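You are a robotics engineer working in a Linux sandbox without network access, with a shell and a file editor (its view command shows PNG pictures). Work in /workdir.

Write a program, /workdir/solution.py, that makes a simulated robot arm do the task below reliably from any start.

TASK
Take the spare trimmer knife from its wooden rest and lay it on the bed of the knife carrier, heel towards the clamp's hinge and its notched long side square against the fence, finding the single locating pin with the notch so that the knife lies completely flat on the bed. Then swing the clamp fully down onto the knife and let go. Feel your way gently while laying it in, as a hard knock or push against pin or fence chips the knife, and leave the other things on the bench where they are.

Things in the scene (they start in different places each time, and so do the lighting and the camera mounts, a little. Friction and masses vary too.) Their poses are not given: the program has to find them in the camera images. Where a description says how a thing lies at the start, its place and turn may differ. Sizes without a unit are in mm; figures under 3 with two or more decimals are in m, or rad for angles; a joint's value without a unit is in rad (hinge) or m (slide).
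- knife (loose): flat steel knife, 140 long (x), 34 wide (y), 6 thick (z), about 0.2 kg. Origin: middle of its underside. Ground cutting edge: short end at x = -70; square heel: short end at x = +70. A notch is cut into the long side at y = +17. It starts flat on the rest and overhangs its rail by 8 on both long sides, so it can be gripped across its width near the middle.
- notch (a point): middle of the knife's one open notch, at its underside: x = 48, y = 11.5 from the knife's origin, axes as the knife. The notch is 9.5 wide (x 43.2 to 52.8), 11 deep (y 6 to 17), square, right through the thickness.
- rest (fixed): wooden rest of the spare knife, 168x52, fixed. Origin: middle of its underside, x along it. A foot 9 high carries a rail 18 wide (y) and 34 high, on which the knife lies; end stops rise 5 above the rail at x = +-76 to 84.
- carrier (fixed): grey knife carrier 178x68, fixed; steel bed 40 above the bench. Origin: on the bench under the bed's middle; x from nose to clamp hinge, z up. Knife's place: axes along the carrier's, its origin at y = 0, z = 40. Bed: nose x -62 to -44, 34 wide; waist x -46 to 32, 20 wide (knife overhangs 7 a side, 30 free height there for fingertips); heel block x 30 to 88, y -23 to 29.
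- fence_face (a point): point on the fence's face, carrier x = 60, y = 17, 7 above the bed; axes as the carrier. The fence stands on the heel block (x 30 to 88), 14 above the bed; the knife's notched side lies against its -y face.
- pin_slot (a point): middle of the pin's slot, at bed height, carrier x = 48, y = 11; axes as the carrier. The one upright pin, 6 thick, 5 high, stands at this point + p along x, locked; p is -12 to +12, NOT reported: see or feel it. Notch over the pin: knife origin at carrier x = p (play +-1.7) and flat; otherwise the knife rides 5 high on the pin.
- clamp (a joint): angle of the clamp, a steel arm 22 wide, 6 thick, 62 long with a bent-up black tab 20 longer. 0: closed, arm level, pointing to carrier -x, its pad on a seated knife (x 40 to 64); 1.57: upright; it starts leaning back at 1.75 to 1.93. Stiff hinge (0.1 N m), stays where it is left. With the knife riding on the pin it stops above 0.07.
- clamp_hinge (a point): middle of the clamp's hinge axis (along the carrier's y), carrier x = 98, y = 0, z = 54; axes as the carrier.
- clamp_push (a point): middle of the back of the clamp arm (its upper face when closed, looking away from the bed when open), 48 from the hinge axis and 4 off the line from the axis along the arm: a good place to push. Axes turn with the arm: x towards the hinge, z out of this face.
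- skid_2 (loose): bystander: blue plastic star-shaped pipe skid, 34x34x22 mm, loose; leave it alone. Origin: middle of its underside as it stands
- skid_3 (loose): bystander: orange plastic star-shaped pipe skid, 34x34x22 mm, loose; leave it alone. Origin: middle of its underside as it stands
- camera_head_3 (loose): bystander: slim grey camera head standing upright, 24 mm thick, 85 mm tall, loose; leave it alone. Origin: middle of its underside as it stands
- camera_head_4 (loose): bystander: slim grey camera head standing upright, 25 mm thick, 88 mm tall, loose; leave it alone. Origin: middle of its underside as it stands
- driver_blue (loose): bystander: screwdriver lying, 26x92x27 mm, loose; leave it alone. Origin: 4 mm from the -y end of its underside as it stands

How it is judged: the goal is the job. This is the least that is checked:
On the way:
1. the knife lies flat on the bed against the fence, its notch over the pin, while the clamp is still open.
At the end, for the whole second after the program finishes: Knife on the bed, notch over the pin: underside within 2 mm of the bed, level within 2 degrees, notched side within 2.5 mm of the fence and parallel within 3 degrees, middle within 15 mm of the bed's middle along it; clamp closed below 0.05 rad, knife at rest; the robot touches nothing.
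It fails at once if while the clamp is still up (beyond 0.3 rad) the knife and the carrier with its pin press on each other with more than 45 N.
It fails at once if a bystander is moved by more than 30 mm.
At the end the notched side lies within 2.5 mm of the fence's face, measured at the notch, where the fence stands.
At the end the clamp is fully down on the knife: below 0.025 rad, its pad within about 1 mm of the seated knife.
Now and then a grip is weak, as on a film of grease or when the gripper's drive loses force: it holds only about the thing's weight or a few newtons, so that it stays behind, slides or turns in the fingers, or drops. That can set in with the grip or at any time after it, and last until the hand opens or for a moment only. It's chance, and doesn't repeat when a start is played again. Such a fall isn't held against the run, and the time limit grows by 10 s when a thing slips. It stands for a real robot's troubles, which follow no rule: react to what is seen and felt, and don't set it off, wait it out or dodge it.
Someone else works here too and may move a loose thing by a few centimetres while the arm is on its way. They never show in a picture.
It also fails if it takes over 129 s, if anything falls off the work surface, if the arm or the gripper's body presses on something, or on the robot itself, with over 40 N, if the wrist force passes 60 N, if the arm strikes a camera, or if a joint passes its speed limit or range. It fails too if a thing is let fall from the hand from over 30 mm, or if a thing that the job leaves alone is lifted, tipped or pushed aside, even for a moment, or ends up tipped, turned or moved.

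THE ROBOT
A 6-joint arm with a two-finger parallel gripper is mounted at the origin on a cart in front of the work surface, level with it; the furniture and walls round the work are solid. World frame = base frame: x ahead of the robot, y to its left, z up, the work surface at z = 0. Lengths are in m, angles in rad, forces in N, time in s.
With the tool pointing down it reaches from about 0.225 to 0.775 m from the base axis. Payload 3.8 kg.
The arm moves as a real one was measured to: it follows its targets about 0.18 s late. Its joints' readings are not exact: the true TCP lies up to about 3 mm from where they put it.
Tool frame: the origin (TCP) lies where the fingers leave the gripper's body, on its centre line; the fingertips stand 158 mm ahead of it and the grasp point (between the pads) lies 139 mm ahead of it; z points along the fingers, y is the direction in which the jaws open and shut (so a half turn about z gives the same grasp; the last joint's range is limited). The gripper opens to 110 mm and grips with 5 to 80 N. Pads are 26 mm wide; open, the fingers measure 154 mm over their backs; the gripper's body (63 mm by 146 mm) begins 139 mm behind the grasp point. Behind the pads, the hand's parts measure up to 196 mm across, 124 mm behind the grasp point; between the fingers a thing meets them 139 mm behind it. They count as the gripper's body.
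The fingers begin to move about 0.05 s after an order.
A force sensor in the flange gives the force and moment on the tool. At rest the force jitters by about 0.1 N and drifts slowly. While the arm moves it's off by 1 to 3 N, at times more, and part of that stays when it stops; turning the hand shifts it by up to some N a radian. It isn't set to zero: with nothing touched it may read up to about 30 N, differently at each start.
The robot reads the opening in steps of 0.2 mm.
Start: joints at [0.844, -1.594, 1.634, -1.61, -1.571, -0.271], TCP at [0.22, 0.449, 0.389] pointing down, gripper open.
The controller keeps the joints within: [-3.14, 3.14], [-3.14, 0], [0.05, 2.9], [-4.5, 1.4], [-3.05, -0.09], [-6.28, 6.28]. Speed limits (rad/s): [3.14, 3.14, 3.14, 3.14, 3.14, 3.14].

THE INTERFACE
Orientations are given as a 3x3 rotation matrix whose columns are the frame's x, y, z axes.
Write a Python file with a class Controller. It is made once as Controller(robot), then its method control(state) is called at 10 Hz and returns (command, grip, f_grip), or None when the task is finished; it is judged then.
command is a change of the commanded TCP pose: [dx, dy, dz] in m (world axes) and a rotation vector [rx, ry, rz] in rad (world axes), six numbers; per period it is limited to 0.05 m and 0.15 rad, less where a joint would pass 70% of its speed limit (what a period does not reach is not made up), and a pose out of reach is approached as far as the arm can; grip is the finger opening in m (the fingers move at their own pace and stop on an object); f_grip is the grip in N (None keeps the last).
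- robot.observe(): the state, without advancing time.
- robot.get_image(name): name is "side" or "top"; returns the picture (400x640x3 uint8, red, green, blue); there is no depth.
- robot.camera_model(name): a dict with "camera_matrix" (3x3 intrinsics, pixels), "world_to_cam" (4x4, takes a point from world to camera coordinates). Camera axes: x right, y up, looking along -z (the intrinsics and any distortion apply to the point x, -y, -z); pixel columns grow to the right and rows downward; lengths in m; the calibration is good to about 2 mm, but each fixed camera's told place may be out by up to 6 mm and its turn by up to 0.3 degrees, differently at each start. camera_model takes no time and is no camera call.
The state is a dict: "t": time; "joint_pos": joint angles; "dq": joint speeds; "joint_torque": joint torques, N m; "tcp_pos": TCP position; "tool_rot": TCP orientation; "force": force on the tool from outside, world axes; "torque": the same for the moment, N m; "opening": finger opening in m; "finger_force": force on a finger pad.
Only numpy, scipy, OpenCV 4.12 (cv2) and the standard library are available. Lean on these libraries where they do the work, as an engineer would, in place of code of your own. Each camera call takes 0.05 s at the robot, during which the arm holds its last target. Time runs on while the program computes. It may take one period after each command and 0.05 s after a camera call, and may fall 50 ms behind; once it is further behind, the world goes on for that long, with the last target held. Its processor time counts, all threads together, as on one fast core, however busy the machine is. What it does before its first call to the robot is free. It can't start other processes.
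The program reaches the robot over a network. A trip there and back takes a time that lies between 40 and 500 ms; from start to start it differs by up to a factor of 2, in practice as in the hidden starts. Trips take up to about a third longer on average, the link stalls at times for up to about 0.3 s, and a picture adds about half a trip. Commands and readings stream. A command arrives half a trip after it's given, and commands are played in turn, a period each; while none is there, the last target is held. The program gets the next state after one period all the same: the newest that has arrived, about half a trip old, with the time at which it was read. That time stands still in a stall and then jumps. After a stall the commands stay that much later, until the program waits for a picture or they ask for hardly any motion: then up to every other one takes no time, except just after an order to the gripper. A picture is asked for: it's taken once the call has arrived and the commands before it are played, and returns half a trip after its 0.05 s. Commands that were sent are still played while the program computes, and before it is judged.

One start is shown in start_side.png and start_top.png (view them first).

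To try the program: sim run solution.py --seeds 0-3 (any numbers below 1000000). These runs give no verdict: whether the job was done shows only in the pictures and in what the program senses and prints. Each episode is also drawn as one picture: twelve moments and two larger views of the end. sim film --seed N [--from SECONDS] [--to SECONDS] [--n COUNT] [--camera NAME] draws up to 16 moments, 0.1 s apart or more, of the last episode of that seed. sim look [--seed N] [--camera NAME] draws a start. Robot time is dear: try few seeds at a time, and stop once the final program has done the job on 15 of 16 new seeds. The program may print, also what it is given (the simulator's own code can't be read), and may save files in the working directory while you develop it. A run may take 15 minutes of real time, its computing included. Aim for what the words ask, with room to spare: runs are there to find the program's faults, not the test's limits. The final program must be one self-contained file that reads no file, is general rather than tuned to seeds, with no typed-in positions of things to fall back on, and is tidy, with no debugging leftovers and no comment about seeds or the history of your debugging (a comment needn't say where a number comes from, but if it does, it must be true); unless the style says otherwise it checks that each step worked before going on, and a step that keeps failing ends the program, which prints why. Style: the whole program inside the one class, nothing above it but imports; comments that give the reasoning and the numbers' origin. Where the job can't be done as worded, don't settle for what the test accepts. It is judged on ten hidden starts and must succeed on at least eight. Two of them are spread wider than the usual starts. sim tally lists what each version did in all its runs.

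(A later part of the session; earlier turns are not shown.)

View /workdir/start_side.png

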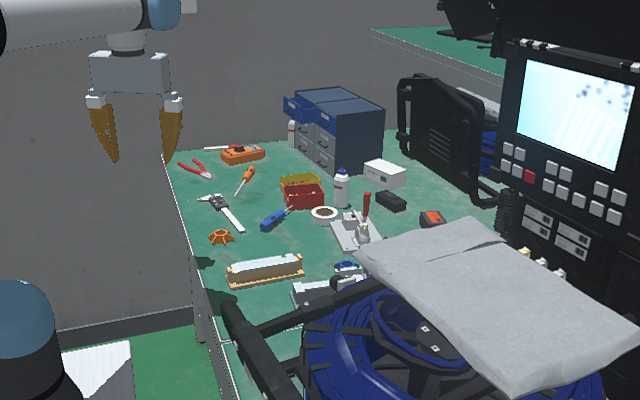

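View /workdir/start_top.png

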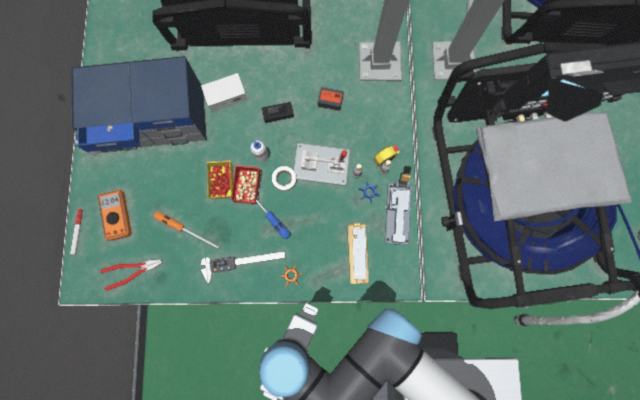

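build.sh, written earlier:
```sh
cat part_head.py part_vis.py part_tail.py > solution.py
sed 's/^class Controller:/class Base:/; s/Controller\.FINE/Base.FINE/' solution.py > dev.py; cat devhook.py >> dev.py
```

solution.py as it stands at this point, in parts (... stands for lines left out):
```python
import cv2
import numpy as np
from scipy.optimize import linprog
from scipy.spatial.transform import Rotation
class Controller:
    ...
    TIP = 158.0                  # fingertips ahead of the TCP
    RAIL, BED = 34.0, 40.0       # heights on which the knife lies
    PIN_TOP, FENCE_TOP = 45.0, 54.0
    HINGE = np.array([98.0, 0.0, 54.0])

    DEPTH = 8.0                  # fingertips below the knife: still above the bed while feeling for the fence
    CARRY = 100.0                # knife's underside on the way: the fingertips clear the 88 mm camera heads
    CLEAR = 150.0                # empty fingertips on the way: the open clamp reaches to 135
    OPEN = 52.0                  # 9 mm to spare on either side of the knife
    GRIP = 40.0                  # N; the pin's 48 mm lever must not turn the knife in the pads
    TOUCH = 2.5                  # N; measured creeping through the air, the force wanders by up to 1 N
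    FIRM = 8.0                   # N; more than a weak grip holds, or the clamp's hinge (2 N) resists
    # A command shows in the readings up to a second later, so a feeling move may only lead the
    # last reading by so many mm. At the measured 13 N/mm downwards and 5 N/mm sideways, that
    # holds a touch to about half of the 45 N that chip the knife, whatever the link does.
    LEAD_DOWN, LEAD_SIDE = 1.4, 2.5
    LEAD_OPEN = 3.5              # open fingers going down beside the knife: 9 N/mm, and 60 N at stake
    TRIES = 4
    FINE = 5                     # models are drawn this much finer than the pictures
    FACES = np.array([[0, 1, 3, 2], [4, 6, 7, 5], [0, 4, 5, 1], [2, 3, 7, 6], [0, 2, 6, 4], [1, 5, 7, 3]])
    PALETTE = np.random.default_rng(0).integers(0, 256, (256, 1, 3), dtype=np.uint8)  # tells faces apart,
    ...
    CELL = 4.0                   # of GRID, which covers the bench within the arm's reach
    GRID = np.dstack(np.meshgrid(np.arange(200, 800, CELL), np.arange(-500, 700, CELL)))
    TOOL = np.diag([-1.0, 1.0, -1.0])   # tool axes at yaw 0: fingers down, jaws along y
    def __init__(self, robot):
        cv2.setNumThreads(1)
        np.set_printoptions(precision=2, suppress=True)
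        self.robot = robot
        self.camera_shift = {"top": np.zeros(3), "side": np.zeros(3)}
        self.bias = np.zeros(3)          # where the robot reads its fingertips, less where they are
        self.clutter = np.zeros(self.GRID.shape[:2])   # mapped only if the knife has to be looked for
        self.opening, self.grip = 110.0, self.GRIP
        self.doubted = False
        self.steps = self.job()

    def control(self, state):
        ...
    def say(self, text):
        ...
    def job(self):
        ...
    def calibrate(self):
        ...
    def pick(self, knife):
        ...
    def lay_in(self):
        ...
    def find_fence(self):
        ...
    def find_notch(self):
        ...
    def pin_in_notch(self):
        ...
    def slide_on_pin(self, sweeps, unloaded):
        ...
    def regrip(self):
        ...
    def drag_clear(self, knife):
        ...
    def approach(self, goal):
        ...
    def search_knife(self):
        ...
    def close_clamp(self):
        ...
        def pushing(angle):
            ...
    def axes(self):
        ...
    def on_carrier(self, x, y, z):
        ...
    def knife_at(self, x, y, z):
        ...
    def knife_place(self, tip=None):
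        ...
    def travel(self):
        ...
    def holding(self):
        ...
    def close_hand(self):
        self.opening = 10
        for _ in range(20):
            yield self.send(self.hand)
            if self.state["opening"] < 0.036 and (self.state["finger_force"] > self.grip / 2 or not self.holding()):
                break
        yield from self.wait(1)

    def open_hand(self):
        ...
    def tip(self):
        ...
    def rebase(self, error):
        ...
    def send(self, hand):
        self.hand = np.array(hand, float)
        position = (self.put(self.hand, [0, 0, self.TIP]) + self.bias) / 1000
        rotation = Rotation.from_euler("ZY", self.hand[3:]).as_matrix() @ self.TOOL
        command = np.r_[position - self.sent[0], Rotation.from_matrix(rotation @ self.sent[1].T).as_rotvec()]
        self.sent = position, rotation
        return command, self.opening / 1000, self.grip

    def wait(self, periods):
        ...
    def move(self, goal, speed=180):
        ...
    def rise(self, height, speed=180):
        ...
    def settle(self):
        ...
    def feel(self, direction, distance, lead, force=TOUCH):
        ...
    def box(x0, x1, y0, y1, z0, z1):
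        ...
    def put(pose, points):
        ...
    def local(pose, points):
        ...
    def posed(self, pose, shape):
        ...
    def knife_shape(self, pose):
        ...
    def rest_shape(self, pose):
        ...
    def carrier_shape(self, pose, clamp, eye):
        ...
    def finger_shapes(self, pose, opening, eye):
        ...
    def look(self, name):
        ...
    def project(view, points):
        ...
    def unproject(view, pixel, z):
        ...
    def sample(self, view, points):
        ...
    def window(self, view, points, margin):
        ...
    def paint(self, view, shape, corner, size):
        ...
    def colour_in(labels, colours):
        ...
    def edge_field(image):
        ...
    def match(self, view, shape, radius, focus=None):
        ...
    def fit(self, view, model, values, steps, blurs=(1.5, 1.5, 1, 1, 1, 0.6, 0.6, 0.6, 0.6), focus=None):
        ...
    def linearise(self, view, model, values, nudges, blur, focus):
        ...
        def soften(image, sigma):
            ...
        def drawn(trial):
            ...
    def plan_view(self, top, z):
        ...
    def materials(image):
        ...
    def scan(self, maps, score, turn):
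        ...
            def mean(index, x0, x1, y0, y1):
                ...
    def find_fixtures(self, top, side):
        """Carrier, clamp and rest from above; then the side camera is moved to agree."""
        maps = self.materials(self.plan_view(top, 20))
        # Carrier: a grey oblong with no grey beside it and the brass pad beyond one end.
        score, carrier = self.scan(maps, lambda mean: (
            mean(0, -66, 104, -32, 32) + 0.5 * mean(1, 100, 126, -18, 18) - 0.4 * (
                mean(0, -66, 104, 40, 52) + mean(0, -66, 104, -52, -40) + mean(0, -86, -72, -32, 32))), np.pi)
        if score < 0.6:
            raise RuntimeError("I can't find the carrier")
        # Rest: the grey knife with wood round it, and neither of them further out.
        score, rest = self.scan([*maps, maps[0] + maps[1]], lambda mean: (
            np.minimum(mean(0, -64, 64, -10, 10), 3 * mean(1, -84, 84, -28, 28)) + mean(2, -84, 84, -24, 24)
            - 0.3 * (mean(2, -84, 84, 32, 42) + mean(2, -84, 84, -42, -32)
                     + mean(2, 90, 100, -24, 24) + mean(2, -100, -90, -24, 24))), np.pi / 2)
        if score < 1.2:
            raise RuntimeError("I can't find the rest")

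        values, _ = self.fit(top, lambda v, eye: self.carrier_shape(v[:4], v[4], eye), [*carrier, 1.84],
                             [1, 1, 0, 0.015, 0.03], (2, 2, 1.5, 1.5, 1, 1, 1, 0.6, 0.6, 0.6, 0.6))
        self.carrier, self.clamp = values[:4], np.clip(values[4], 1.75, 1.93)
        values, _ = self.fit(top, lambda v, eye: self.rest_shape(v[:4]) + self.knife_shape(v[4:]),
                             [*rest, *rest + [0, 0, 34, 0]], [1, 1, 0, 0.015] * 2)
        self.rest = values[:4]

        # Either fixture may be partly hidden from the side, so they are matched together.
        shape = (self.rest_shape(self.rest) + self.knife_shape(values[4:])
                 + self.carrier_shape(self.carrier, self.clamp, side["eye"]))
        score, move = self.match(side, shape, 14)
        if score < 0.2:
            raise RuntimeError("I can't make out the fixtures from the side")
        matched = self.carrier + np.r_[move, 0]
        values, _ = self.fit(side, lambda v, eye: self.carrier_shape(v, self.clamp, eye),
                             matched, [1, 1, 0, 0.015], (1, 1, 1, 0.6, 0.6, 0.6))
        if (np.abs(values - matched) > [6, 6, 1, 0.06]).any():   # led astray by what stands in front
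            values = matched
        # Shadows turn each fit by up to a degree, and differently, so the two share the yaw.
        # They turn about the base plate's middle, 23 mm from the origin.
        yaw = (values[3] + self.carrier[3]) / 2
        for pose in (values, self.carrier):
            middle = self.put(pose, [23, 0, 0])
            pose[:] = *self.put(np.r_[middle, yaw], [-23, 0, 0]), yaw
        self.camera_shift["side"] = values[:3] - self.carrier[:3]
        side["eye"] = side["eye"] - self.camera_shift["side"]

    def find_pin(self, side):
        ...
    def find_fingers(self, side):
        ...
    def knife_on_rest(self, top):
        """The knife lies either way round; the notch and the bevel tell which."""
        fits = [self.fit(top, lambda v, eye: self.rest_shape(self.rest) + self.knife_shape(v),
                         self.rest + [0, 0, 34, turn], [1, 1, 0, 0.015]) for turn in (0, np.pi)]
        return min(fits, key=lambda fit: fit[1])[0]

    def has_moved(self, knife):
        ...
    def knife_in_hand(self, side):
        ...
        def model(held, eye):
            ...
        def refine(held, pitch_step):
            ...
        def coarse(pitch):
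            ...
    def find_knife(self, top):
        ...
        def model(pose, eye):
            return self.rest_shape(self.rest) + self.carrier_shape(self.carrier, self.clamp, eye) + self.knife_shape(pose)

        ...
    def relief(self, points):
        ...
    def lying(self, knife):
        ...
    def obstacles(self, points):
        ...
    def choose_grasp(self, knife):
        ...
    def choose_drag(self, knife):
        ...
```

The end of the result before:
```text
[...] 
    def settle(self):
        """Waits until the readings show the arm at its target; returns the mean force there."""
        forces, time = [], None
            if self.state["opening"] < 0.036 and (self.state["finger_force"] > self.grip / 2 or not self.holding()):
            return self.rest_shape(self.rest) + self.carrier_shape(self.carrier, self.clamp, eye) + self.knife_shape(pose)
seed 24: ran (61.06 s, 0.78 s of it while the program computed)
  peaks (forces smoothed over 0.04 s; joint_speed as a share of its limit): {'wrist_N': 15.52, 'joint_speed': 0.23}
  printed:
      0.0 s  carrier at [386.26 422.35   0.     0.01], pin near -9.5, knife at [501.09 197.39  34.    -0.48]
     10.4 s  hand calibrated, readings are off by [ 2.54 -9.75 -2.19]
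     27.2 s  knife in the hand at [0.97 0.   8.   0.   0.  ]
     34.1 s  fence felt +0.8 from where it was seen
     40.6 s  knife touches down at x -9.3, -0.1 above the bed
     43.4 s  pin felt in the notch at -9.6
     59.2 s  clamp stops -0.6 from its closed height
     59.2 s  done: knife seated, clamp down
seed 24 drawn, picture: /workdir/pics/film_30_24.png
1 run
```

```bash
cd /workdir; python3 - <<'E'
def rep(a,b):
    global s
    assert s.count(a)==1,a
    s=s.replace(a,b)
s=open('part_head.py').read()
rep("# N; the pin's 48 mm lever must not turn the knife in the pads","# N; the knife can't slide under a firm touch, but it can pitch flat")
rep('''            if self.state["opening"] < 0.036 and (self.state["finger_force"] > self.grip / 2 or not self.holding()):
''','''            gripped = self.state["finger_force"] > self.GRIP / 2
            if self.state["opening"] < 0.036 and (gripped or not self.holding()):
''')
rep("self.opening, self.grip = 110.0, self.GRIP","self.opening = 110.0")
rep("self.opening / 1000, self.grip","self.opening / 1000, self.GRIP")
rep("        self.doubted = False\n","        self.doubted = False             # whether the side camera has once said that the knife moved\n")
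open('part_head.py','w').write(s)
s=open('part_vis.py').read()
rep("[0, 0, 34, 0]","[0, 0, self.RAIL, 0]");rep("[0, 0, 34, turn]","[0, 0, self.RAIL, turn]")
open('part_vis.py','w').write(s)
s=open('part_tail.py').read()
rep("            return self.rest_shape(self.rest) + self.carrier_shape(self.carrier, self.clamp, eye) + self.knife_shape(pose)",
"            return (self.rest_shape(self.rest) + self.carrier_shape(self.carrier, self.clamp, eye)\n                    + self.knife_shape(pose))")
open('part_tail.py','w').write(s)
E
sh build.sh; grep -n "self.grip\b" solution.py; sed -n '420,$p' solution.py; sim run solution.py --seeds 100-103
```

```text
        """Waits until the readings show the arm at its target; returns the mean force there."""
        forces, time = [], None
        for period in range(40):
            yield self.send(self.hand)
            near = 0.7 if period < 20 else 3   # after 2 s it is not the link: the hand leans on something
            if self.state["t"] != time and np.linalg.norm(self.tip() - self.hand[:3]) < near:
                forces.append(self.state["force"])
            time = self.state["t"]
            if len(forces) == 3:
                return np.mean(forces[1:], 0)
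        raise RuntimeError("the arm is held back from its target")

    def feel(self, direction, distance, lead, force=TOUCH):
        """Creeps along until something is felt, and then stops where the readings were at that
        moment (self.contact). False if nothing is felt within the distance."""
        direction = np.array(direction, float)
        self.zero = yield from self.settle()
        start, commanded = self.hand, 0.0
        for _ in range(int(30 + 20 * distance / lead)):
            reached = (self.tip() - start[:3]) @ direction
            if (self.zero - self.state["force"]) @ direction > force:
                self.contact = self.tip()
                yield self.send(start + np.r_[reached * direction, 0, 0])
                return True
            if reached > distance - 0.4:
                return False
            commanded = min(np.clip(reached + lead, commanded, commanded + lead / 4), distance)
            yield self.send(start + np.r_[commanded * direction, 0, 0])
        raise RuntimeError("the arm makes no headway")

    # ------------------------------------------------------------------ shapes
    # A shape is a list of (8 corners, material), painted in that order. Sizes are the task's;
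    # those it leaves out (bevel, hinge block, tab, finger taper) were measured in the pictures.

    @staticmethod
    def box(x0, x1, y0, y1, z0, z1):
        return np.array([[x, y, z] for x in (x0, x1) for y in (y0, y1) for z in (z0, z1)], float)

    @staticmethod
    def put(pose, points):
        """Points of a frame at pose (x, y, z, yaw[, pitch, roll]), in the parent frame."""
        angles = np.r_[pose[3:], 0, 0][:3]
        return np.asarray(points) @ Rotation.from_euler("ZYX", angles).as_matrix().T + pose[:3]

    @staticmethod
    def local(pose, points):
        """The inverse of put."""
        angles = np.r_[pose[3:], 0, 0][:3]
        return (np.asarray(points) - pose[:3]) @ Rotation.from_euler("ZYX", angles).as_matrix()

    def posed(self, pose, shape):
        corners = self.put(pose, [part for part, _ in shape])
        return [(part, material) for part, (_, material) in zip(corners, shape)]

    def knife_shape(self, pose):
        bevel = self.box(-70, -56, -17, 17, 0, 6)
        bevel[[1, 3], 2] = 1.5
        return self.posed(pose, [(self.box(43.2, 52.8, -17, 6, 0, 6), 0),
                                 (self.box(52.8, 70, -17, 17, 0, 6), 0),
                                 (self.box(-56, 43.2, -17, 17, 0, 6), 0), (bevel, 1)])

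    def rest_shape(self, pose):
        return self.posed(pose, [(self.box(-84, 84, -26, 26, 0, 9), 2),
                                 (self.box(76, 84, -9, 9, 9, 39), 3),
                                 (self.box(-76, 76, -9, 9, 9, 34), 3),
                                 (self.box(-84, -76, -9, 9, 9, 39), 3)])

    def carrier_shape(self, pose, clamp, eye):
        box = self.box
        eye = self.local(pose, eye)
        blocks = [(box(-62, -44, -17, 17, 10, 40), 5), (box(-44, 30, -10, 10, 10, 40), 5),
                  (box(30, 88, -23, 29, 10, 40), 5), (box(88, 108, -21, 21, 10, 42), 6)]
        blocks.sort(key=lambda b: -max(b[0][0, 0] - eye[0], eye[0] - b[0][7, 0]))
        far_ear, near_ear = [(box(90, 106, 12, 19, 42, 62), 6),
                             (box(90, 106, -19, -12, 42, 62), 6)][::1 if eye[1] < 0 else -1]
        tab = self.put(np.array([-62, 0, 1, 0, 0.55]), box(-21, 0, -11, 11, -2.5, 2.5))
        arm = self.posed(np.array([98, 0, 54, 0, clamp]),
                         [(tab, 7), (box(-62, 0, -11, 11, -2, 4), 8), (box(-58, -34, -11, 11, -8, -2), 9)])
        slot, fence = (box(32.5, 63.5, 9, 13, 40, 40.1), 10), (box(30, 88, 17, 28, 40, 54), 11)
        return self.posed(pose, [(box(-66, 112, -34, 34, 0, 10), 4), *blocks, far_ear, *arm,
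                                 near_ear, slot, fence])

    def finger_shapes(self, pose, opening, eye):
        """The finger farther from the eye and the nearer one; the pose is that of their tips."""
        finger = self.box(-13, 13, 0, 0.3, 2, 80)   # in the pictures they end 2 short of where they touch
        finger[[3, 7], 1] = 42
        finger[:, 1] += opening / 2
        away = -np.sign(self.local(pose, eye)[1])
        return self.posed(pose, [(finger * [1, away, 1], 12), (finger * [1, -away, 1], 12)])

    # ------------------------------------------------------------------ vision

    def look(self, name):
        """A picture with its camera, the camera moved into the scene frame."""
        image = self.robot.get_image(name).astype(np.float32)
        model = self.robot.camera_model(name)
        turn, shift = model["world_to_cam"][:3, :3], model["world_to_cam"][:3, 3] * 1000
        return {"image": image, "eye": -turn.T @ shift - self.camera_shift[name],
                "matrix": model["camera_matrix"] @ np.diag([1, -1, -1]) @ turn,
                "blur": 0.6 if name == "top" else 0.0}   # px; the top camera's pictures are soft

    @staticmethod
    def project(view, points):
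        rays = (points - view["eye"]) @ view["matrix"].T
        return rays[..., :2] / rays[..., 2:]

    @staticmethod
    def unproject(view, pixel, z):
        ray = np.linalg.solve(view["matrix"], np.r_[pixel, 1])
        return view["eye"] + ray * (z - view["eye"][2]) / ray[2]

    def sample(self, view, points):
        """Colours at a two-dimensional array of points."""
        pixels = self.project(view, points).astype(np.float32)
        return cv2.remap(view["image"], pixels, None, cv2.INTER_LINEAR)

    def window(self, view, points, margin):
        """Corner and size of the part of the picture round the points."""
        pixels = self.project(view, np.reshape(points, (-1, 3)))
        limit = np.array(view["image"].shape[1::-1])
        corner = np.clip(pixels.min(0).astype(int) - margin, 0, limit - 2)
        return corner, np.clip(pixels.max(0).astype(int) + margin + 1, corner + 2, limit) - corner

    def paint(self, view, shape, corner, size):
        """Which face is seen where (0: none), FINE times finer than the picture."""
        parts = np.array([part for part, _ in shape])
        faces = parts[:, self.FACES]
        middles = faces.mean(2)
        normals = np.cross(faces[:, :, 2] - faces[:, :, 0], faces[:, :, 3] - faces[:, :, 1])
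        outward = (normals * (middles - parts.mean(1)[:, None])).sum(-1)
        facing = outward * (normals * (view["eye"] - middles)).sum(-1) > 0
        pixels = (self.project(view, faces) - corner + 0.5) * self.FINE - 0.5
        pixels = np.round(pixels * 16).astype(np.int32)
        labels = np.zeros(size[::-1] * self.FINE, np.uint8)
        for i, face in zip(*np.nonzero(facing)):
            cv2.fillConvexPoly(labels, pixels[i, face], int(shape[i][1] * 6 + face + 1), 8, 4)
        return labels

    @staticmethod
    def colour_in(labels, colours):
        painted = cv2.LUT(cv2.merge([labels] * colours.shape[2]), colours)
        size = np.array(labels.shape[::-1]) // Controller.FINE
        return cv2.resize(painted, size, interpolation=cv2.INTER_AREA).astype(np.float32)

    @staticmethod
    def edge_field(image):
        """Edge direction as a doubled angle, near unit length on any clear edge: light and
        shadow change an edge's strength and sign, but not this."""
        image = cv2.GaussianBlur(image, (0, 0), 0.7)
        gx, gy = cv2.Sobel(image, -1, 1, 0) / 8, cv2.Sobel(image, -1, 0, 1) / 8
        strength = (gx * gx + gy * gy).mean(2) + 9
        return np.dstack([(gx * gx - gy * gy).mean(2), (2 * gx * gy).mean(2)]) / strength[..., None]

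    def match(self, view, shape, radius, focus=None):
        """Best agreement (0 to 1) of the shape's edges with the picture's within radius pixels,
        and the move, level in the scene, that takes the shape there."""
        focus = np.reshape([part for part, _ in shape] if focus is None else focus, (-1, 3))
        corner, size = self.window(view, focus, 3)
        template = self.edge_field(self.colour_in(self.paint(view, shape, corner, size), self.PALETTE))
        start, extent = self.window(view, focus, 3 + radius)
        patch = view["image"][start[1]:start[1] + extent[1], start[0]:start[0] + extent[0]]
        scores = cv2.matchTemplate(self.edge_field(patch), template, cv2.TM_CCORR)
        scores /= (template ** 2).sum() + 1
        fine = cv2.resize(scores, None, fx=self.FINE, fy=self.FINE, interpolation=cv2.INTER_LANCZOS4)
        shift = (np.array(cv2.minMaxLoc(fine)[3]) + 0.5) / self.FINE - 0.5 + start - corner
        middle = focus.mean(0)
        return scores.max(), self.unproject(view, self.project(view, middle) + shift, middle[2]) - middle

    def fit(self, view, model, values, steps, blurs=(1.5, 1.5, 1, 1, 1, 0.6, 0.6, 0.6, 0.6), focus=None):
        """Gauss-Newton fit of model(values, eye) to the picture, from blurred to sharp. A value
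        with step 0 is held. Returns the values and the misfit that is left."""
        values, steps = np.array(values, float), np.array(steps, float)
        free = np.flatnonzero(steps)
        for blur in blurs:
            hessian, gradient, misfit = self.linearise(view, model, values, np.diag(steps)[free], blur, focus)
            # Colours and pose are solved in turn, which makes the plain step fall short.
            change = 1.3 * np.linalg.solve(hessian + 100 * np.eye(len(free)), gradient)
            values[free] += steps[free] * np.clip(change, -3, 3)
        return values, misfit

    def linearise(self, view, model, values, nudges, blur, focus):
        """Normal equations of the fit. Every face takes the colour that suits it best, the
        background is filled in from round the outline, and pixels that fit badly (shadows,
        things in front) get Cauchy weights."""
        def soften(image, sigma):
            return cv2.GaussianBlur(image, (0, 0), sigma)

        shape = model(values, view["eye"])
        corner, size = self.window(view, [part for part, _ in shape] if focus is None else focus, 8)
        image = view["image"][corner[1]:corner[1] + size[1], corner[0]:corner[0] + size[0]]
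        spread = np.hypot(blur, view["blur"])
        labels = self.paint(view, shape, corner, size)
        faces = np.union1d([0], np.flatnonzero(np.bincount(labels.ravel())))
        cover = np.dstack([cv2.resize((labels == face).astype(np.float32), size, interpolation=cv2.INTER_AREA)
                           for face in faces])
        inside = (cover[..., 0] < 0.99).astype(np.uint8)
        outside = 1 - cv2.dilate(inside, np.ones((3, 3))).astype(np.float32)
        ground = soften(image * outside[..., None], 2.5) / (soften(outside, 2.5)[..., None] + 1e-6)
        used = cv2.dilate(inside, np.ones((2 * int(blur) + 3,) * 2)) > 0
        if not used.any():
            raise RuntimeError("what I look for is outside the picture")
        cover = soften(cover, spread)[used]
        seen = soften(image, blur)[used] - cover[:, :1] * ground[used]
        cover, weight = cover[:, 1:], np.ones(len(seen))
        for _ in range(3):
            colours = np.linalg.solve((cover.T * weight) @ cover + 0.05 * np.eye(len(faces) - 1),
                                      (cover.T * weight) @ seen + 0.05 * seen.mean(0)).clip(0, 255)
            residual = seen - cover @ colours
            error = (residual ** 2).mean(1)
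            weight = 1 / (1 + error / max(3 * np.median(error), 25))
        table = np.zeros((256, 1, 4), np.uint8)
        table[0, 0, 3], table[faces[1:], 0, :3] = 255, colours.round()

        def drawn(trial):
            painted = self.colour_in(self.paint(view, model(trial, view["eye"]), corner, size), table)
            painted = soften(painted, spread)[used]
            return (painted[:, :3] + painted[:, 3:] / 255 * ground[used]).ravel()

        slopes = np.array([(drawn(values + nudge) - drawn(values - nudge)) / 2 for nudge in nudges])
        weighted = slopes * np.repeat(weight, 3)
        return weighted @ slopes.T, weighted @ residual.ravel(), np.log1p(error / 50).mean()

    def plan_view(self, top, z):
        """The top picture laid out on GRID at height z."""
        return self.sample(top, np.dstack([self.GRID, np.full(self.GRID.shape[:2], z)]))

    @staticmethod
    def materials(image):
        """How grey (steel) and how orange (wood, brass) each pixel is, from colour ratios, which
        shadows leave alone. The bench is green."""
        red, green, blue = np.moveaxis(image, -1, 0)
        total = red + green + blue + 20
        bench = np.clip(((green - red) / total - 0.02) / 0.04, 0, 1)
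        wood = np.clip(((red - blue) / total - 0.04) / 0.05, 0, 1)
        plastic = np.clip(((blue - red) / total - 0.08) / 0.05, 0, 1)
        return (1 - bench) * (1 - wood) * (1 - plastic) * np.clip((total - 120) / 50, 0, 1), wood

    def scan(self, maps, score, turn):
        """Best score and pose over GRID and over yaws within +-turn. score gets a function that
        gives the mean of a map over a rectangle (x0, x1, y0, y1) in the thing's frame."""
        cell = self.CELL
        rows, columns = self.GRID.shape[:2]
        side = int(np.hypot(rows, columns))
        best = (-np.inf, None)
        for yaw in np.arange(-turn, turn, np.radians(6)):
            warp = cv2.getRotationMatrix2D((columns / 2, rows / 2), np.degrees(yaw), 1)
            warp[:, 2] += (side - columns) / 2, (side - rows) / 2
            turned = [cv2.warpAffine(m.astype(np.float32), warp, (side, side)) for m in maps]

            def mean(index, x0, x1, y0, y1):
                size = [2 * int(length / cell / 2) + 1 for length in (x1 - x0, y1 - y0)]
                return np.roll(cv2.blur(turned[index], size),
                               (-round((y0 + y1) / 2 / cell), -round((x0 + x1) / 2 / cell)), (0, 1))

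            _, value, _, at = cv2.minMaxLoc(score(mean))
            if value > best[0]:
                place = self.GRID[0, 0] + cell * cv2.invertAffineTransform(warp) @ np.r_[at, 1]
                best = (value, np.r_[place, 0, yaw])
        return best

    def find_fixtures(self, top, side):
        """Carrier, clamp and rest from above; then the side camera is moved to agree."""
        maps = self.materials(self.plan_view(top, 20))
        # Carrier: a grey oblong with no grey beside it and the brass pad beyond one end.
        score, carrier = self.scan(maps, lambda mean: (
            mean(0, -66, 104, -32, 32) + 0.5 * mean(1, 100, 126, -18, 18) - 0.4 * (
                mean(0, -66, 104, 40, 52) + mean(0, -66, 104, -52, -40) + mean(0, -86, -72, -32, 32))), np.pi)
        if score < 0.6:
            raise RuntimeError("I can't find the carrier")
        # Rest: the grey knife with wood round it, and neither of them further out.
        score, rest = self.scan([*maps, maps[0] + maps[1]], lambda mean: (
            np.minimum(mean(0, -64, 64, -10, 10), 3 * mean(1, -84, 84, -28, 28)) + mean(2, -84, 84, -24, 24)
            - 0.3 * (mean(2, -84, 84, 32, 42) + mean(2, -84, 84, -42, -32)
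                     + mean(2, 90, 100, -24, 24) + mean(2, -100, -90, -24, 24))), np.pi / 2)
        if score < 1.2:
            raise RuntimeError("I can't find the rest")

        values, _ = self.fit(top, lambda v, eye: self.carrier_shape(v[:4], v[4], eye), [*carrier, 1.84],
                             [1, 1, 0, 0.015, 0.03], (2, 2, 1.5, 1.5, 1, 1, 1, 0.6, 0.6, 0.6, 0.6))
        self.carrier, self.clamp = values[:4], np.clip(values[4], 1.75, 1.93)
        values, _ = self.fit(top, lambda v, eye: self.rest_shape(v[:4]) + self.knife_shape(v[4:]),
                             [*rest, *rest + [0, 0, self.RAIL, 0]], [1, 1, 0, 0.015] * 2)
        self.rest = values[:4]

        # Either fixture may be partly hidden from the side, so they are matched together.
        shape = (self.rest_shape(self.rest) + self.knife_shape(values[4:])
                 + self.carrier_shape(self.carrier, self.clamp, side["eye"]))
        score, move = self.match(side, shape, 14)
        if score < 0.2:
            raise RuntimeError("I can't make out the fixtures from the side")
        matched = self.carrier + np.r_[move, 0]
        values, _ = self.fit(side, lambda v, eye: self.carrier_shape(v, self.clamp, eye),
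                             matched, [1, 1, 0, 0.015], (1, 1, 1, 0.6, 0.6, 0.6))
        if (np.abs(values - matched) > [6, 6, 1, 0.06]).any():   # led astray by what stands in front
            values = matched
        # Shadows turn each fit by up to a degree, and differently, so the two share the yaw.
        # They turn about the base plate's middle, 23 mm from the origin.
        yaw = (values[3] + self.carrier[3]) / 2
        for pose in (values, self.carrier):
            middle = self.put(pose, [23, 0, 0])
            pose[:] = *self.put(np.r_[middle, yaw], [-23, 0, 0]), yaw
        self.camera_shift["side"] = values[:3] - self.carrier[:3]
        side["eye"] = side["eye"] - self.camera_shift["side"]

    def find_pin(self, side):
        """First guess at the pin's place. From the side it is a bright spot of some three pixels
        that breaks the dark slot and the foot of the fence."""
        along = np.arange(-15, 15.1, 0.5)
        points = np.stack(np.broadcast_arrays(48 + along, 11.0, np.arange(40, 47.1)[:, None]), -1)
        strip = self.sample(side, self.put(self.carrier, points)).mean(2)
        profile = np.average(strip, 0, [1, 1, 1, 2, 3, 3, 3, 2])
        return along[6:-6][np.argmax(np.convolve(profile, np.hanning(13), "valid"))]

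    def find_fingers(self, side):
        """How far, at the commanded height, the shut fingertips are seen from where they should be.
        Only likeness to the fingers' own tint counts, read off higher up where they are sure to
        be. That leaves out the edges of shadows, wood and orange plastic."""
        tint = side["image"] / (side["image"].sum(2, keepdims=True) + 1)
        spots = [[[x, 0, z] for x in (-6, 0, 6)] for z in range(40, 80, 5)]
        own = np.median(self.sample(dict(side, image=tint), self.put(self.hand, spots)), (0, 1))
        like = 150 * np.clip(1.2 - np.linalg.norm(tint - own, axis=2) / 0.06, 0, 1)
        score, move = self.match(dict(side, image=cv2.merge([like] * 3)),
                                 self.finger_shapes(self.hand, 0, side["eye"]), 10,
                                 self.put(self.hand, self.box(-13, 13, -8, 8, 0, 30)))
        return move if score > 0.3 else None

    def knife_on_rest(self, top):
        """The knife lies either way round; the notch and the bevel tell which."""
        fits = [self.fit(top, lambda v, eye: self.rest_shape(self.rest) + self.knife_shape(v),
                         self.rest + [0, 0, self.RAIL, turn], [1, 1, 0, 0.015]) for turn in (0, np.pi)]
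        return min(fits, key=lambda fit: fit[1])[0]

    def has_moved(self, knife):
        """Whether the side camera sees the knife clearly better somewhere else near by."""
        side = self.look("side")
        shape = self.knife_shape(knife)
        there, _ = self.match(side, shape, 3)
        elsewhere, _ = self.match(side, shape, 25)
        return elsewhere > there + 0.15

    def knife_in_hand(self, side):
        """The knife's pose in the hand. The pads leave it free only to slide and to pitch."""
        def model(held, eye):
            far, near = self.finger_shapes(self.hand, 32, eye)
            return [far, *self.posed(self.hand, self.knife_shape(held)), near]

        def refine(held, pitch_step):
            focus = self.put(self.hand, self.put(held, self.box(-70, 70, -17, 17, 0, 6)))
            held, _ = self.fit(side, model, held, [1, 0, 1, 0, pitch_step], (1.5, 1, 1, 0.6, 0.6, 0.6), focus)
            return self.match(side, self.posed(self.hand, self.knife_shape(held)), 0)[0], held

        def coarse(pitch):
            held = self.expected + [0, 0, 0, 0, pitch]
            score, move = self.match(side, self.posed(self.hand, self.knife_shape(held)), 12)
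            eye, seen = self.local(self.hand, [side["eye"], self.put(self.hand, held[:3]) + move])
            return score, np.r_[eye + (seen - eye) * eye[1] / (eye[1] - seen[1]), 0, pitch]

        score, held = refine(self.expected, 0)
        _, rough = max(map(coarse, np.radians(np.arange(-44, 45, 2))), key=lambda found: found[0])
        slipped_score, slipped = refine(rough, 0.015)
        if slipped_score > score + 0.05:   # shadows sway the fit, so a slip has to show clearly
            held = slipped
        if abs(held[2] - self.expected[2]) < 4:   # within the picture's error: the pick knows better
            held[2] = self.expected[2]
        return held

    def find_knife(self, top):
        """The knife wherever it has come to lie: steel grey where the first picture differs."""
        now, before = self.plan_view(top, 25), self.plan_view(self.first_top, 25)
        changed = np.clip((np.abs(now - before).max(2) - 8) / 12, 0, 1)
        floor = np.dstack([self.GRID, np.zeros(self.GRID.shape[:2])])
        at_rest = (np.abs(self.local(self.rest, floor)[..., :2]) < [80, 26]).all(2)
        at_carrier = self.relief(floor) >= self.BED   # steel on steel may show no change
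        likely = self.materials(now)[0] * np.maximum(changed, np.maximum(at_rest, 0.5 * at_carrier))
        score, knife = self.scan([likely], lambda mean: mean(0, -68, 68, -15, 15) - 0.2 * (
            mean(0, -68, 68, 22, 30) + mean(0, -68, 68, -30, -22)), np.pi / 2)
        if score < 0.4:
            raise RuntimeError("I can't find the knife")
        # A fall does not swing the knife end for end.
        knife[3] = self.last_yaw + (knife[3] - self.last_yaw + np.pi / 2) % np.pi - np.pi / 2

        def model(pose, eye):
            return (self.rest_shape(self.rest) + self.carrier_shape(self.carrier, self.clamp, eye)
                    + self.knife_shape(pose))

        knife = np.r_[knife[:2], 19, knife[3], 0, 0]
        for _ in range(3):
            lying = self.lying(knife)
            lying[:3] = self.unproject(top, self.project(top, knife[:3]), lying[2])
            focus = self.put(lying, self.box(-70, 70, -17, 17, 0, 6))
            knife, misfit = self.fit(top, model, lying, [1, 1, 0, 0.015, 0, 0], (1.5, 1, 0.6, 0.6), focus)
        turned = np.r_[self.put(knife, [0, 0, 6]), knife[3:] + [0, 0, np.pi]]
        _, misfit_turned = self.fit(top, model, turned, [1, 1, 0, 0.015, 0, 0], (1, 0.6, 0.6), focus)
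        if misfit_turned < misfit - 0.05:
            raise RuntimeError("the knife lies upside down")

        # Whatever else is not green is in the way; the margins are the top camera's parallax.
        known = cv2.dilate((self.relief(floor) > 0).astype(np.uint8), np.ones((7, 7))) > 0
        known |= (np.abs(self.local(knife[:4], floor)[..., :2]) < [82, 29]).all(2)
        red, green, blue = np.moveaxis(self.plan_view(top, 10), -1, 0)
        other = ((green < red) | (green < blue)) & ~known
        self.clutter = cv2.morphologyEx(other.astype(np.uint8), cv2.MORPH_OPEN, np.ones((2, 2)))
        return knife

    def relief(self, points):
        """Height of the fixtures (the clamp aside) under the points."""
        height = np.zeros(points.shape[:-1])
        origin = np.zeros(4)
        for pose, shape in ((self.rest, self.rest_shape(origin)),
                            (self.carrier, self.carrier_shape(origin, np.pi / 2, np.ones(3)))):
            place = self.local(pose, points)[..., :2]
            for part, _ in shape:
                under = ((place >= part.min(0)[:2]) & (place <= part.max(0)[:2])).all(-1)
                height = np.maximum(height, under * part[:, 2].max())
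        return height

    def lying(self, knife):
        """Height, pitch and roll at which the knife comes to rest there: its middle as low as
        the fixtures allow. Its outermost 3 mm are left out, for the picture's error."""
        spots = np.array([[x, y, 0] for x in np.linspace(-67, 67, 28) for y in np.linspace(-14, 14, 8)])
        relief = self.relief(self.put(knife[:4], spots))
        z, slope_x, slope_y = linprog([1, 0, 0], -np.c_[np.ones(len(spots)), spots[:, :2]], -relief,
                                      bounds=[(0, None), (-1, 1), (-1, 1)]).x
        return np.r_[knife[:2], z, knife[3], -np.arctan(slope_x), np.arctan(slope_y)]

    def obstacles(self, points):
        """Like relief, with the other things on the bench counted as high as the bed."""
        cells = np.round((points[..., :2] - self.GRID[0, 0]) / self.CELL).astype(int)
        columns, rows = np.moveaxis(np.clip(cells, 0, np.array(self.GRID.shape[1::-1]) - 1), -1, 0)
        return np.maximum(self.relief(points), self.BED * self.clutter[rows, columns])

    def choose_grasp(self, knife):
        """The hand pose nearest the knife's middle at which the fingers get down beside it."""
        pose = np.r_[knife, 0][:5]
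        # The fingers' backs widen by 0.5 mm for each mm above the tips.
        spots = np.array([[x, side * (self.OPEN / 2 + y), max(y - 2, 0) / 0.5] for x in (-14, -7, 0, 7, 14)
                          for side in (-1, 1) for y in (-6, 0, 3, 6, 10, 14, 20)])
        for x in sorted(range(-24, 25, 4), key=abs):
            grasp = np.r_[self.put(pose, [x, 0, -self.DEPTH]), pose[3:]]
            points = self.put(grasp, spots)
            blocked = max((self.obstacles(points) - points[:, 2]).max(), 0)
            if blocked < self.DEPTH + 1.5:
                return grasp + [0, 0, max(blocked - 1, 0), 0, 0]
        return None

    def choose_drag(self, knife):
        """The shortest move, over nothing higher than the knife lies, after which it can be gripped."""
        spots = self.put(knife, [[x, y, 0] for x in np.linspace(-66, 66, 23) for y in (-13, 0, 13)])
        under = self.obstacles(spots)
        for length in (12, 20, 30, 45, 60):
            for turn in knife[3] + np.radians([90, -90, 180, 0, 135, -135, 45, -45]):
                way = length * np.array([np.cos(turn), np.sin(turn), 0])
                if all((self.obstacles(spots + share * way) <= np.maximum(under, spots[:, 2] + 2)).all()
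                       for share in (0.5, 1)):
                    if self.choose_grasp(self.lying(np.r_[knife[:3] + way, knife[3]])) is not None:
                        return way * (length + 6) / length   # the fingers bend before it follows
        raise RuntimeError("the knife lies where the fingers can't get at it")
seed 100: ran (55.25 s, 0.79 s of it while the program computed)
  peaks (forces smoothed over 0.04 s; joint_speed as a share of its limit): {'wrist_N': 18.48, 'joint_speed': 0.17}
  printed:
      0.0 s  carrier at [483.52 204.4    0.    -0.28], pin near +2.5, knife at [498.3  394.16  34.    -0.02]
     10.1 s  hand calibrated, readings are off by [ 0.64  5.97 -2.35]
     24.3 s  knife in the hand at [1.32 0.   8.   0.   0.  ]
     30.6 s  fence felt +1.1 from where it was seen
     36.8 s  knife touches down at x +2.7, -0.2 above the bed
     39.1 s  pin felt in the notch at +3.0
     53.5 s  clamp stops -0.4 from its closed height
     53.5 s  done: knife seated, clamp down
seed 101: ran (60.53 s, 0.78 s of it while the program computed)
  peaks (forces smoothed over 0.04 s; joint_speed as a share of its limit): {'wrist_N': 18.76, 'joint_speed': 0.24}
  printed:
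      0.0 s  carrier at [428.02 326.64   0.     0.06], pin near -11.5, knife at [455.93 177.46  34.    -0.41]
     10.8 s  hand calibrated, readings are off by [-2.92 -0.64 -2.26]
     26.8 s  knife in the hand at [-0.26  0.    8.    0.    0.  ]
     33.5 s  fence felt -0.4 from where it was seen
     40.3 s  knife touches down at x -11.3, -0.1 above the bed
     42.9 s  pin felt in the notch at -10.9
     58.8 s  clamp stops -0.5 from its closed height
     58.8 s  done: knife seated, clamp down
seed 102: ran (53.66 s, 0.81 s of it while the program computed)
  peaks (forces smoothed over 0.04 s; joint_speed as a share of its limit): {'wrist_N': 18.0, 'joint_speed': 0.31}
  printed:
      0.0 s  carrier at [496.93 171.47   0.    -0.12], pin near +1.5, knife at [510.9  296.57  34.    -0.43]
      9.9 s  hand calibrated, readings are off by [-9.26 -5.26 -2.28]
     23.9 s  knife in the hand at [0.36 0.   8.   0.   0.  ]
     30.3 s  fence felt +0.8 from where it was seen
     34.2 s  knife touches down at x +1.7, +5.2 above the bed
     36.5 s  pin felt in the notch at +1.9
     51.9 s  clamp stops -1.6 from its closed height
     51.9 s  done: knife seated, clamp down
seed 103: ran (55.38 s, 0.73 s of it while the program computed)
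  peaks (forces smoothed over 0.04 s; joint_speed as a share of its limit): {'wrist_N': 15.13, 'joint_speed': 0.2}
  printed:
      0.0 s  carrier at [450.1  400.82   0.     0.21], pin near +11.5, knife at [482.71 268.88  34.     0.14]
      9.6 s  hand calibrated, readings are off by [ -3.95 -16.79  -2.35]
     23.3 s  knife in the hand at [3.22 0.   8.   0.   0.  ]
     30.2 s  fence felt +3.2 from where it was seen
     36.7 s  knife touches down at x +11.8, -0.1 above the bed
     38.8 s  pin felt in the notch at +12.4
     53.7 s  clamp stops -0.4 from its closed height
     53.7 s  done: knife seated, clamp down
seed 100 drawn, picture: /workdir/pics/film_34_100.png
seed 101 drawn, picture: /workdir/pics/film_34_101.png
seed 102 drawn, picture: /workdir/pics/film_34_102.png
seed 103 drawn, picture: /workdir/pics/film_34_103.png
4 run
```

View /workdir/pics/film_34_102.png

```bash
cd /workdir; sim run solution.py --seeds 104-109 | tee r1.txt | grep -v "drawn\|printed\|calibrated\|carrier at"
```

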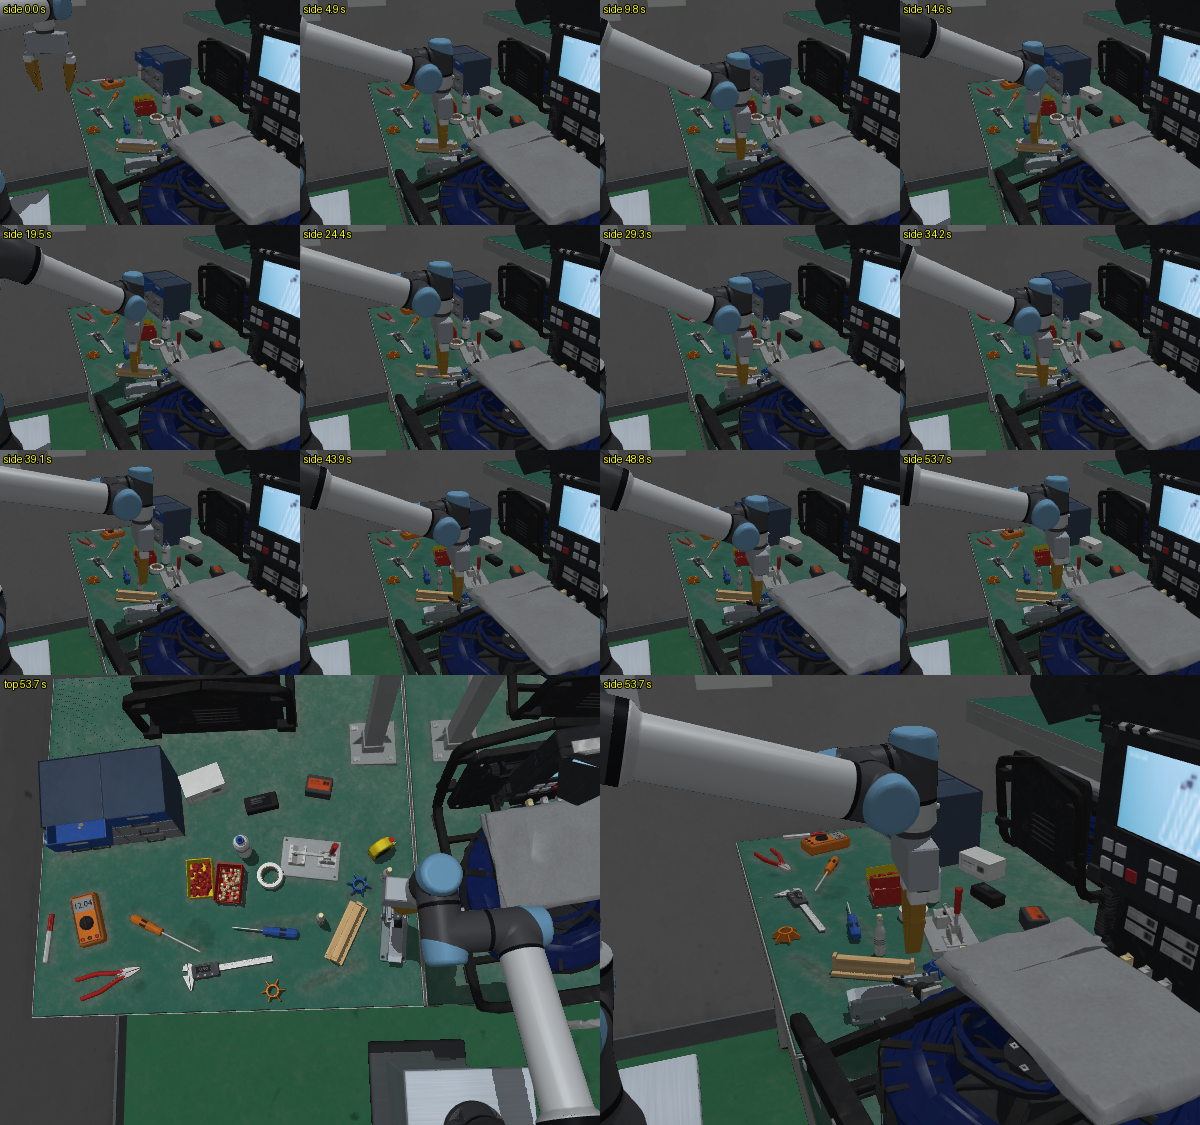

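```text
seed 104: ran (55.88 s, 0.87 s of it while the program computed)
  peaks (forces smoothed over 0.04 s; joint_speed as a share of its limit): {'wrist_N': 16.93, 'joint_speed': 0.19}
     24.3 s  knife in the hand at [2.39 0.   8.   0.   0.  ]
     30.8 s  fence felt +1.4 from where it was seen
     37.0 s  knife touches down at x -7.7, -0.1 above the bed
     39.2 s  pin felt in the notch at -7.2
     54.2 s  clamp stops -0.6 from its closed height
     54.2 s  done: knife seated, clamp down
seed 105: ran (55.15 s, 0.89 s of it while the program computed)
  peaks (forces smoothed over 0.04 s; joint_speed as a share of its limit): {'wrist_N': 19.08, 'joint_speed': 0.21}
     24.0 s  knife in the hand at [0.5 0.  8.  0.  0. ]
     30.9 s  fence felt +2.4 from where it was seen
     36.9 s  knife touches down at x -4.8, -0.1 above the bed
     39.3 s  pin felt in the notch at -5.3
     53.4 s  clamp stops -0.4 from its closed height
     53.4 s  done: knife seated, clamp down
seed 106: stopped at 129.01 s: out of time (129.01 s, 1.39 s of it while the program computed)
  peaks (forces smoothed over 0.04 s; joint_speed as a share of its limit): {'wrist_N': 14.45, 'joint_speed': 0.36}
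     34.1 s  knife in the hand at [-3.78  0.    8.    0.    0.  ]
     40.6 s  fence felt -1.0 from where it was seen
     46.7 s  knife touches down at x -10.3, +2.5 above the bed
     72.4 s  not seated: setting the knife down
     81.7 s  knife in the hand at [-1.25  0.    9.    0.    0.  ]
     88.6 s  fence felt +0.2 from where it was seen
     95.0 s  knife touches down at x -10.3, +1.0 above the bed
    122.2 s  not seated: setting the knife down
    128.3 s  knife in the hand at [-0.07  0.    9.    0.    0.  ]
seed 107: ran (55.15 s, 0.92 s of it while the program computed)
  peaks (forces smoothed over 0.04 s; joint_speed as a share of its limit): {'wrist_N': 19.31, 'joint_speed': 0.23}
     24.2 s  knife in the hand at [2.13 0.   8.   0.   0.  ]
     30.6 s  fence felt +2.2 from where it was seen
     36.9 s  knife touches down at x -8.5, -0.3 above the bed
     39.1 s  pin felt in the notch at -8.5
     53.5 s  clamp stops -0.4 from its closed height
     53.5 s  done: knife seated, clamp down
seed 108: ran (59.22 s, 0.9 s of it while the program computed)
  peaks (forces smoothed over 0.04 s; joint_speed as a share of its limit): {'wrist_N': 16.67, 'joint_speed': 0.2}
     25.2 s  knife in the hand at [0.69 0.   8.   0.   0.  ]
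     32.4 s  fence felt +1.9 from where it was seen
     39.4 s  knife touches down at x -8.7, -0.2 above the bed
     42.1 s  pin felt in the notch at -9.8
     57.5 s  clamp stops -0.5 from its closed height
     57.5 s  done: knife seated, clamp down
seed 109: ran (66.93 s, 1.35 s of it while the program computed)
  peaks (forces smoothed over 0.04 s; joint_speed as a share of its limit): {'wrist_N': 16.23, 'joint_speed': 0.23}
     29.6 s  knife in the hand at [-0.71  0.    8.    0.    0.  ]
     37.5 s  fence felt +1.8 from where it was seen
     45.2 s  knife touches down at x -6.9, -0.1 above the bed
     48.4 s  pin felt in the notch at -7.2
     65.1 s  clamp stops -0.5 from its closed height
     65.1 s  done: knife seated, clamp down
6 run
```

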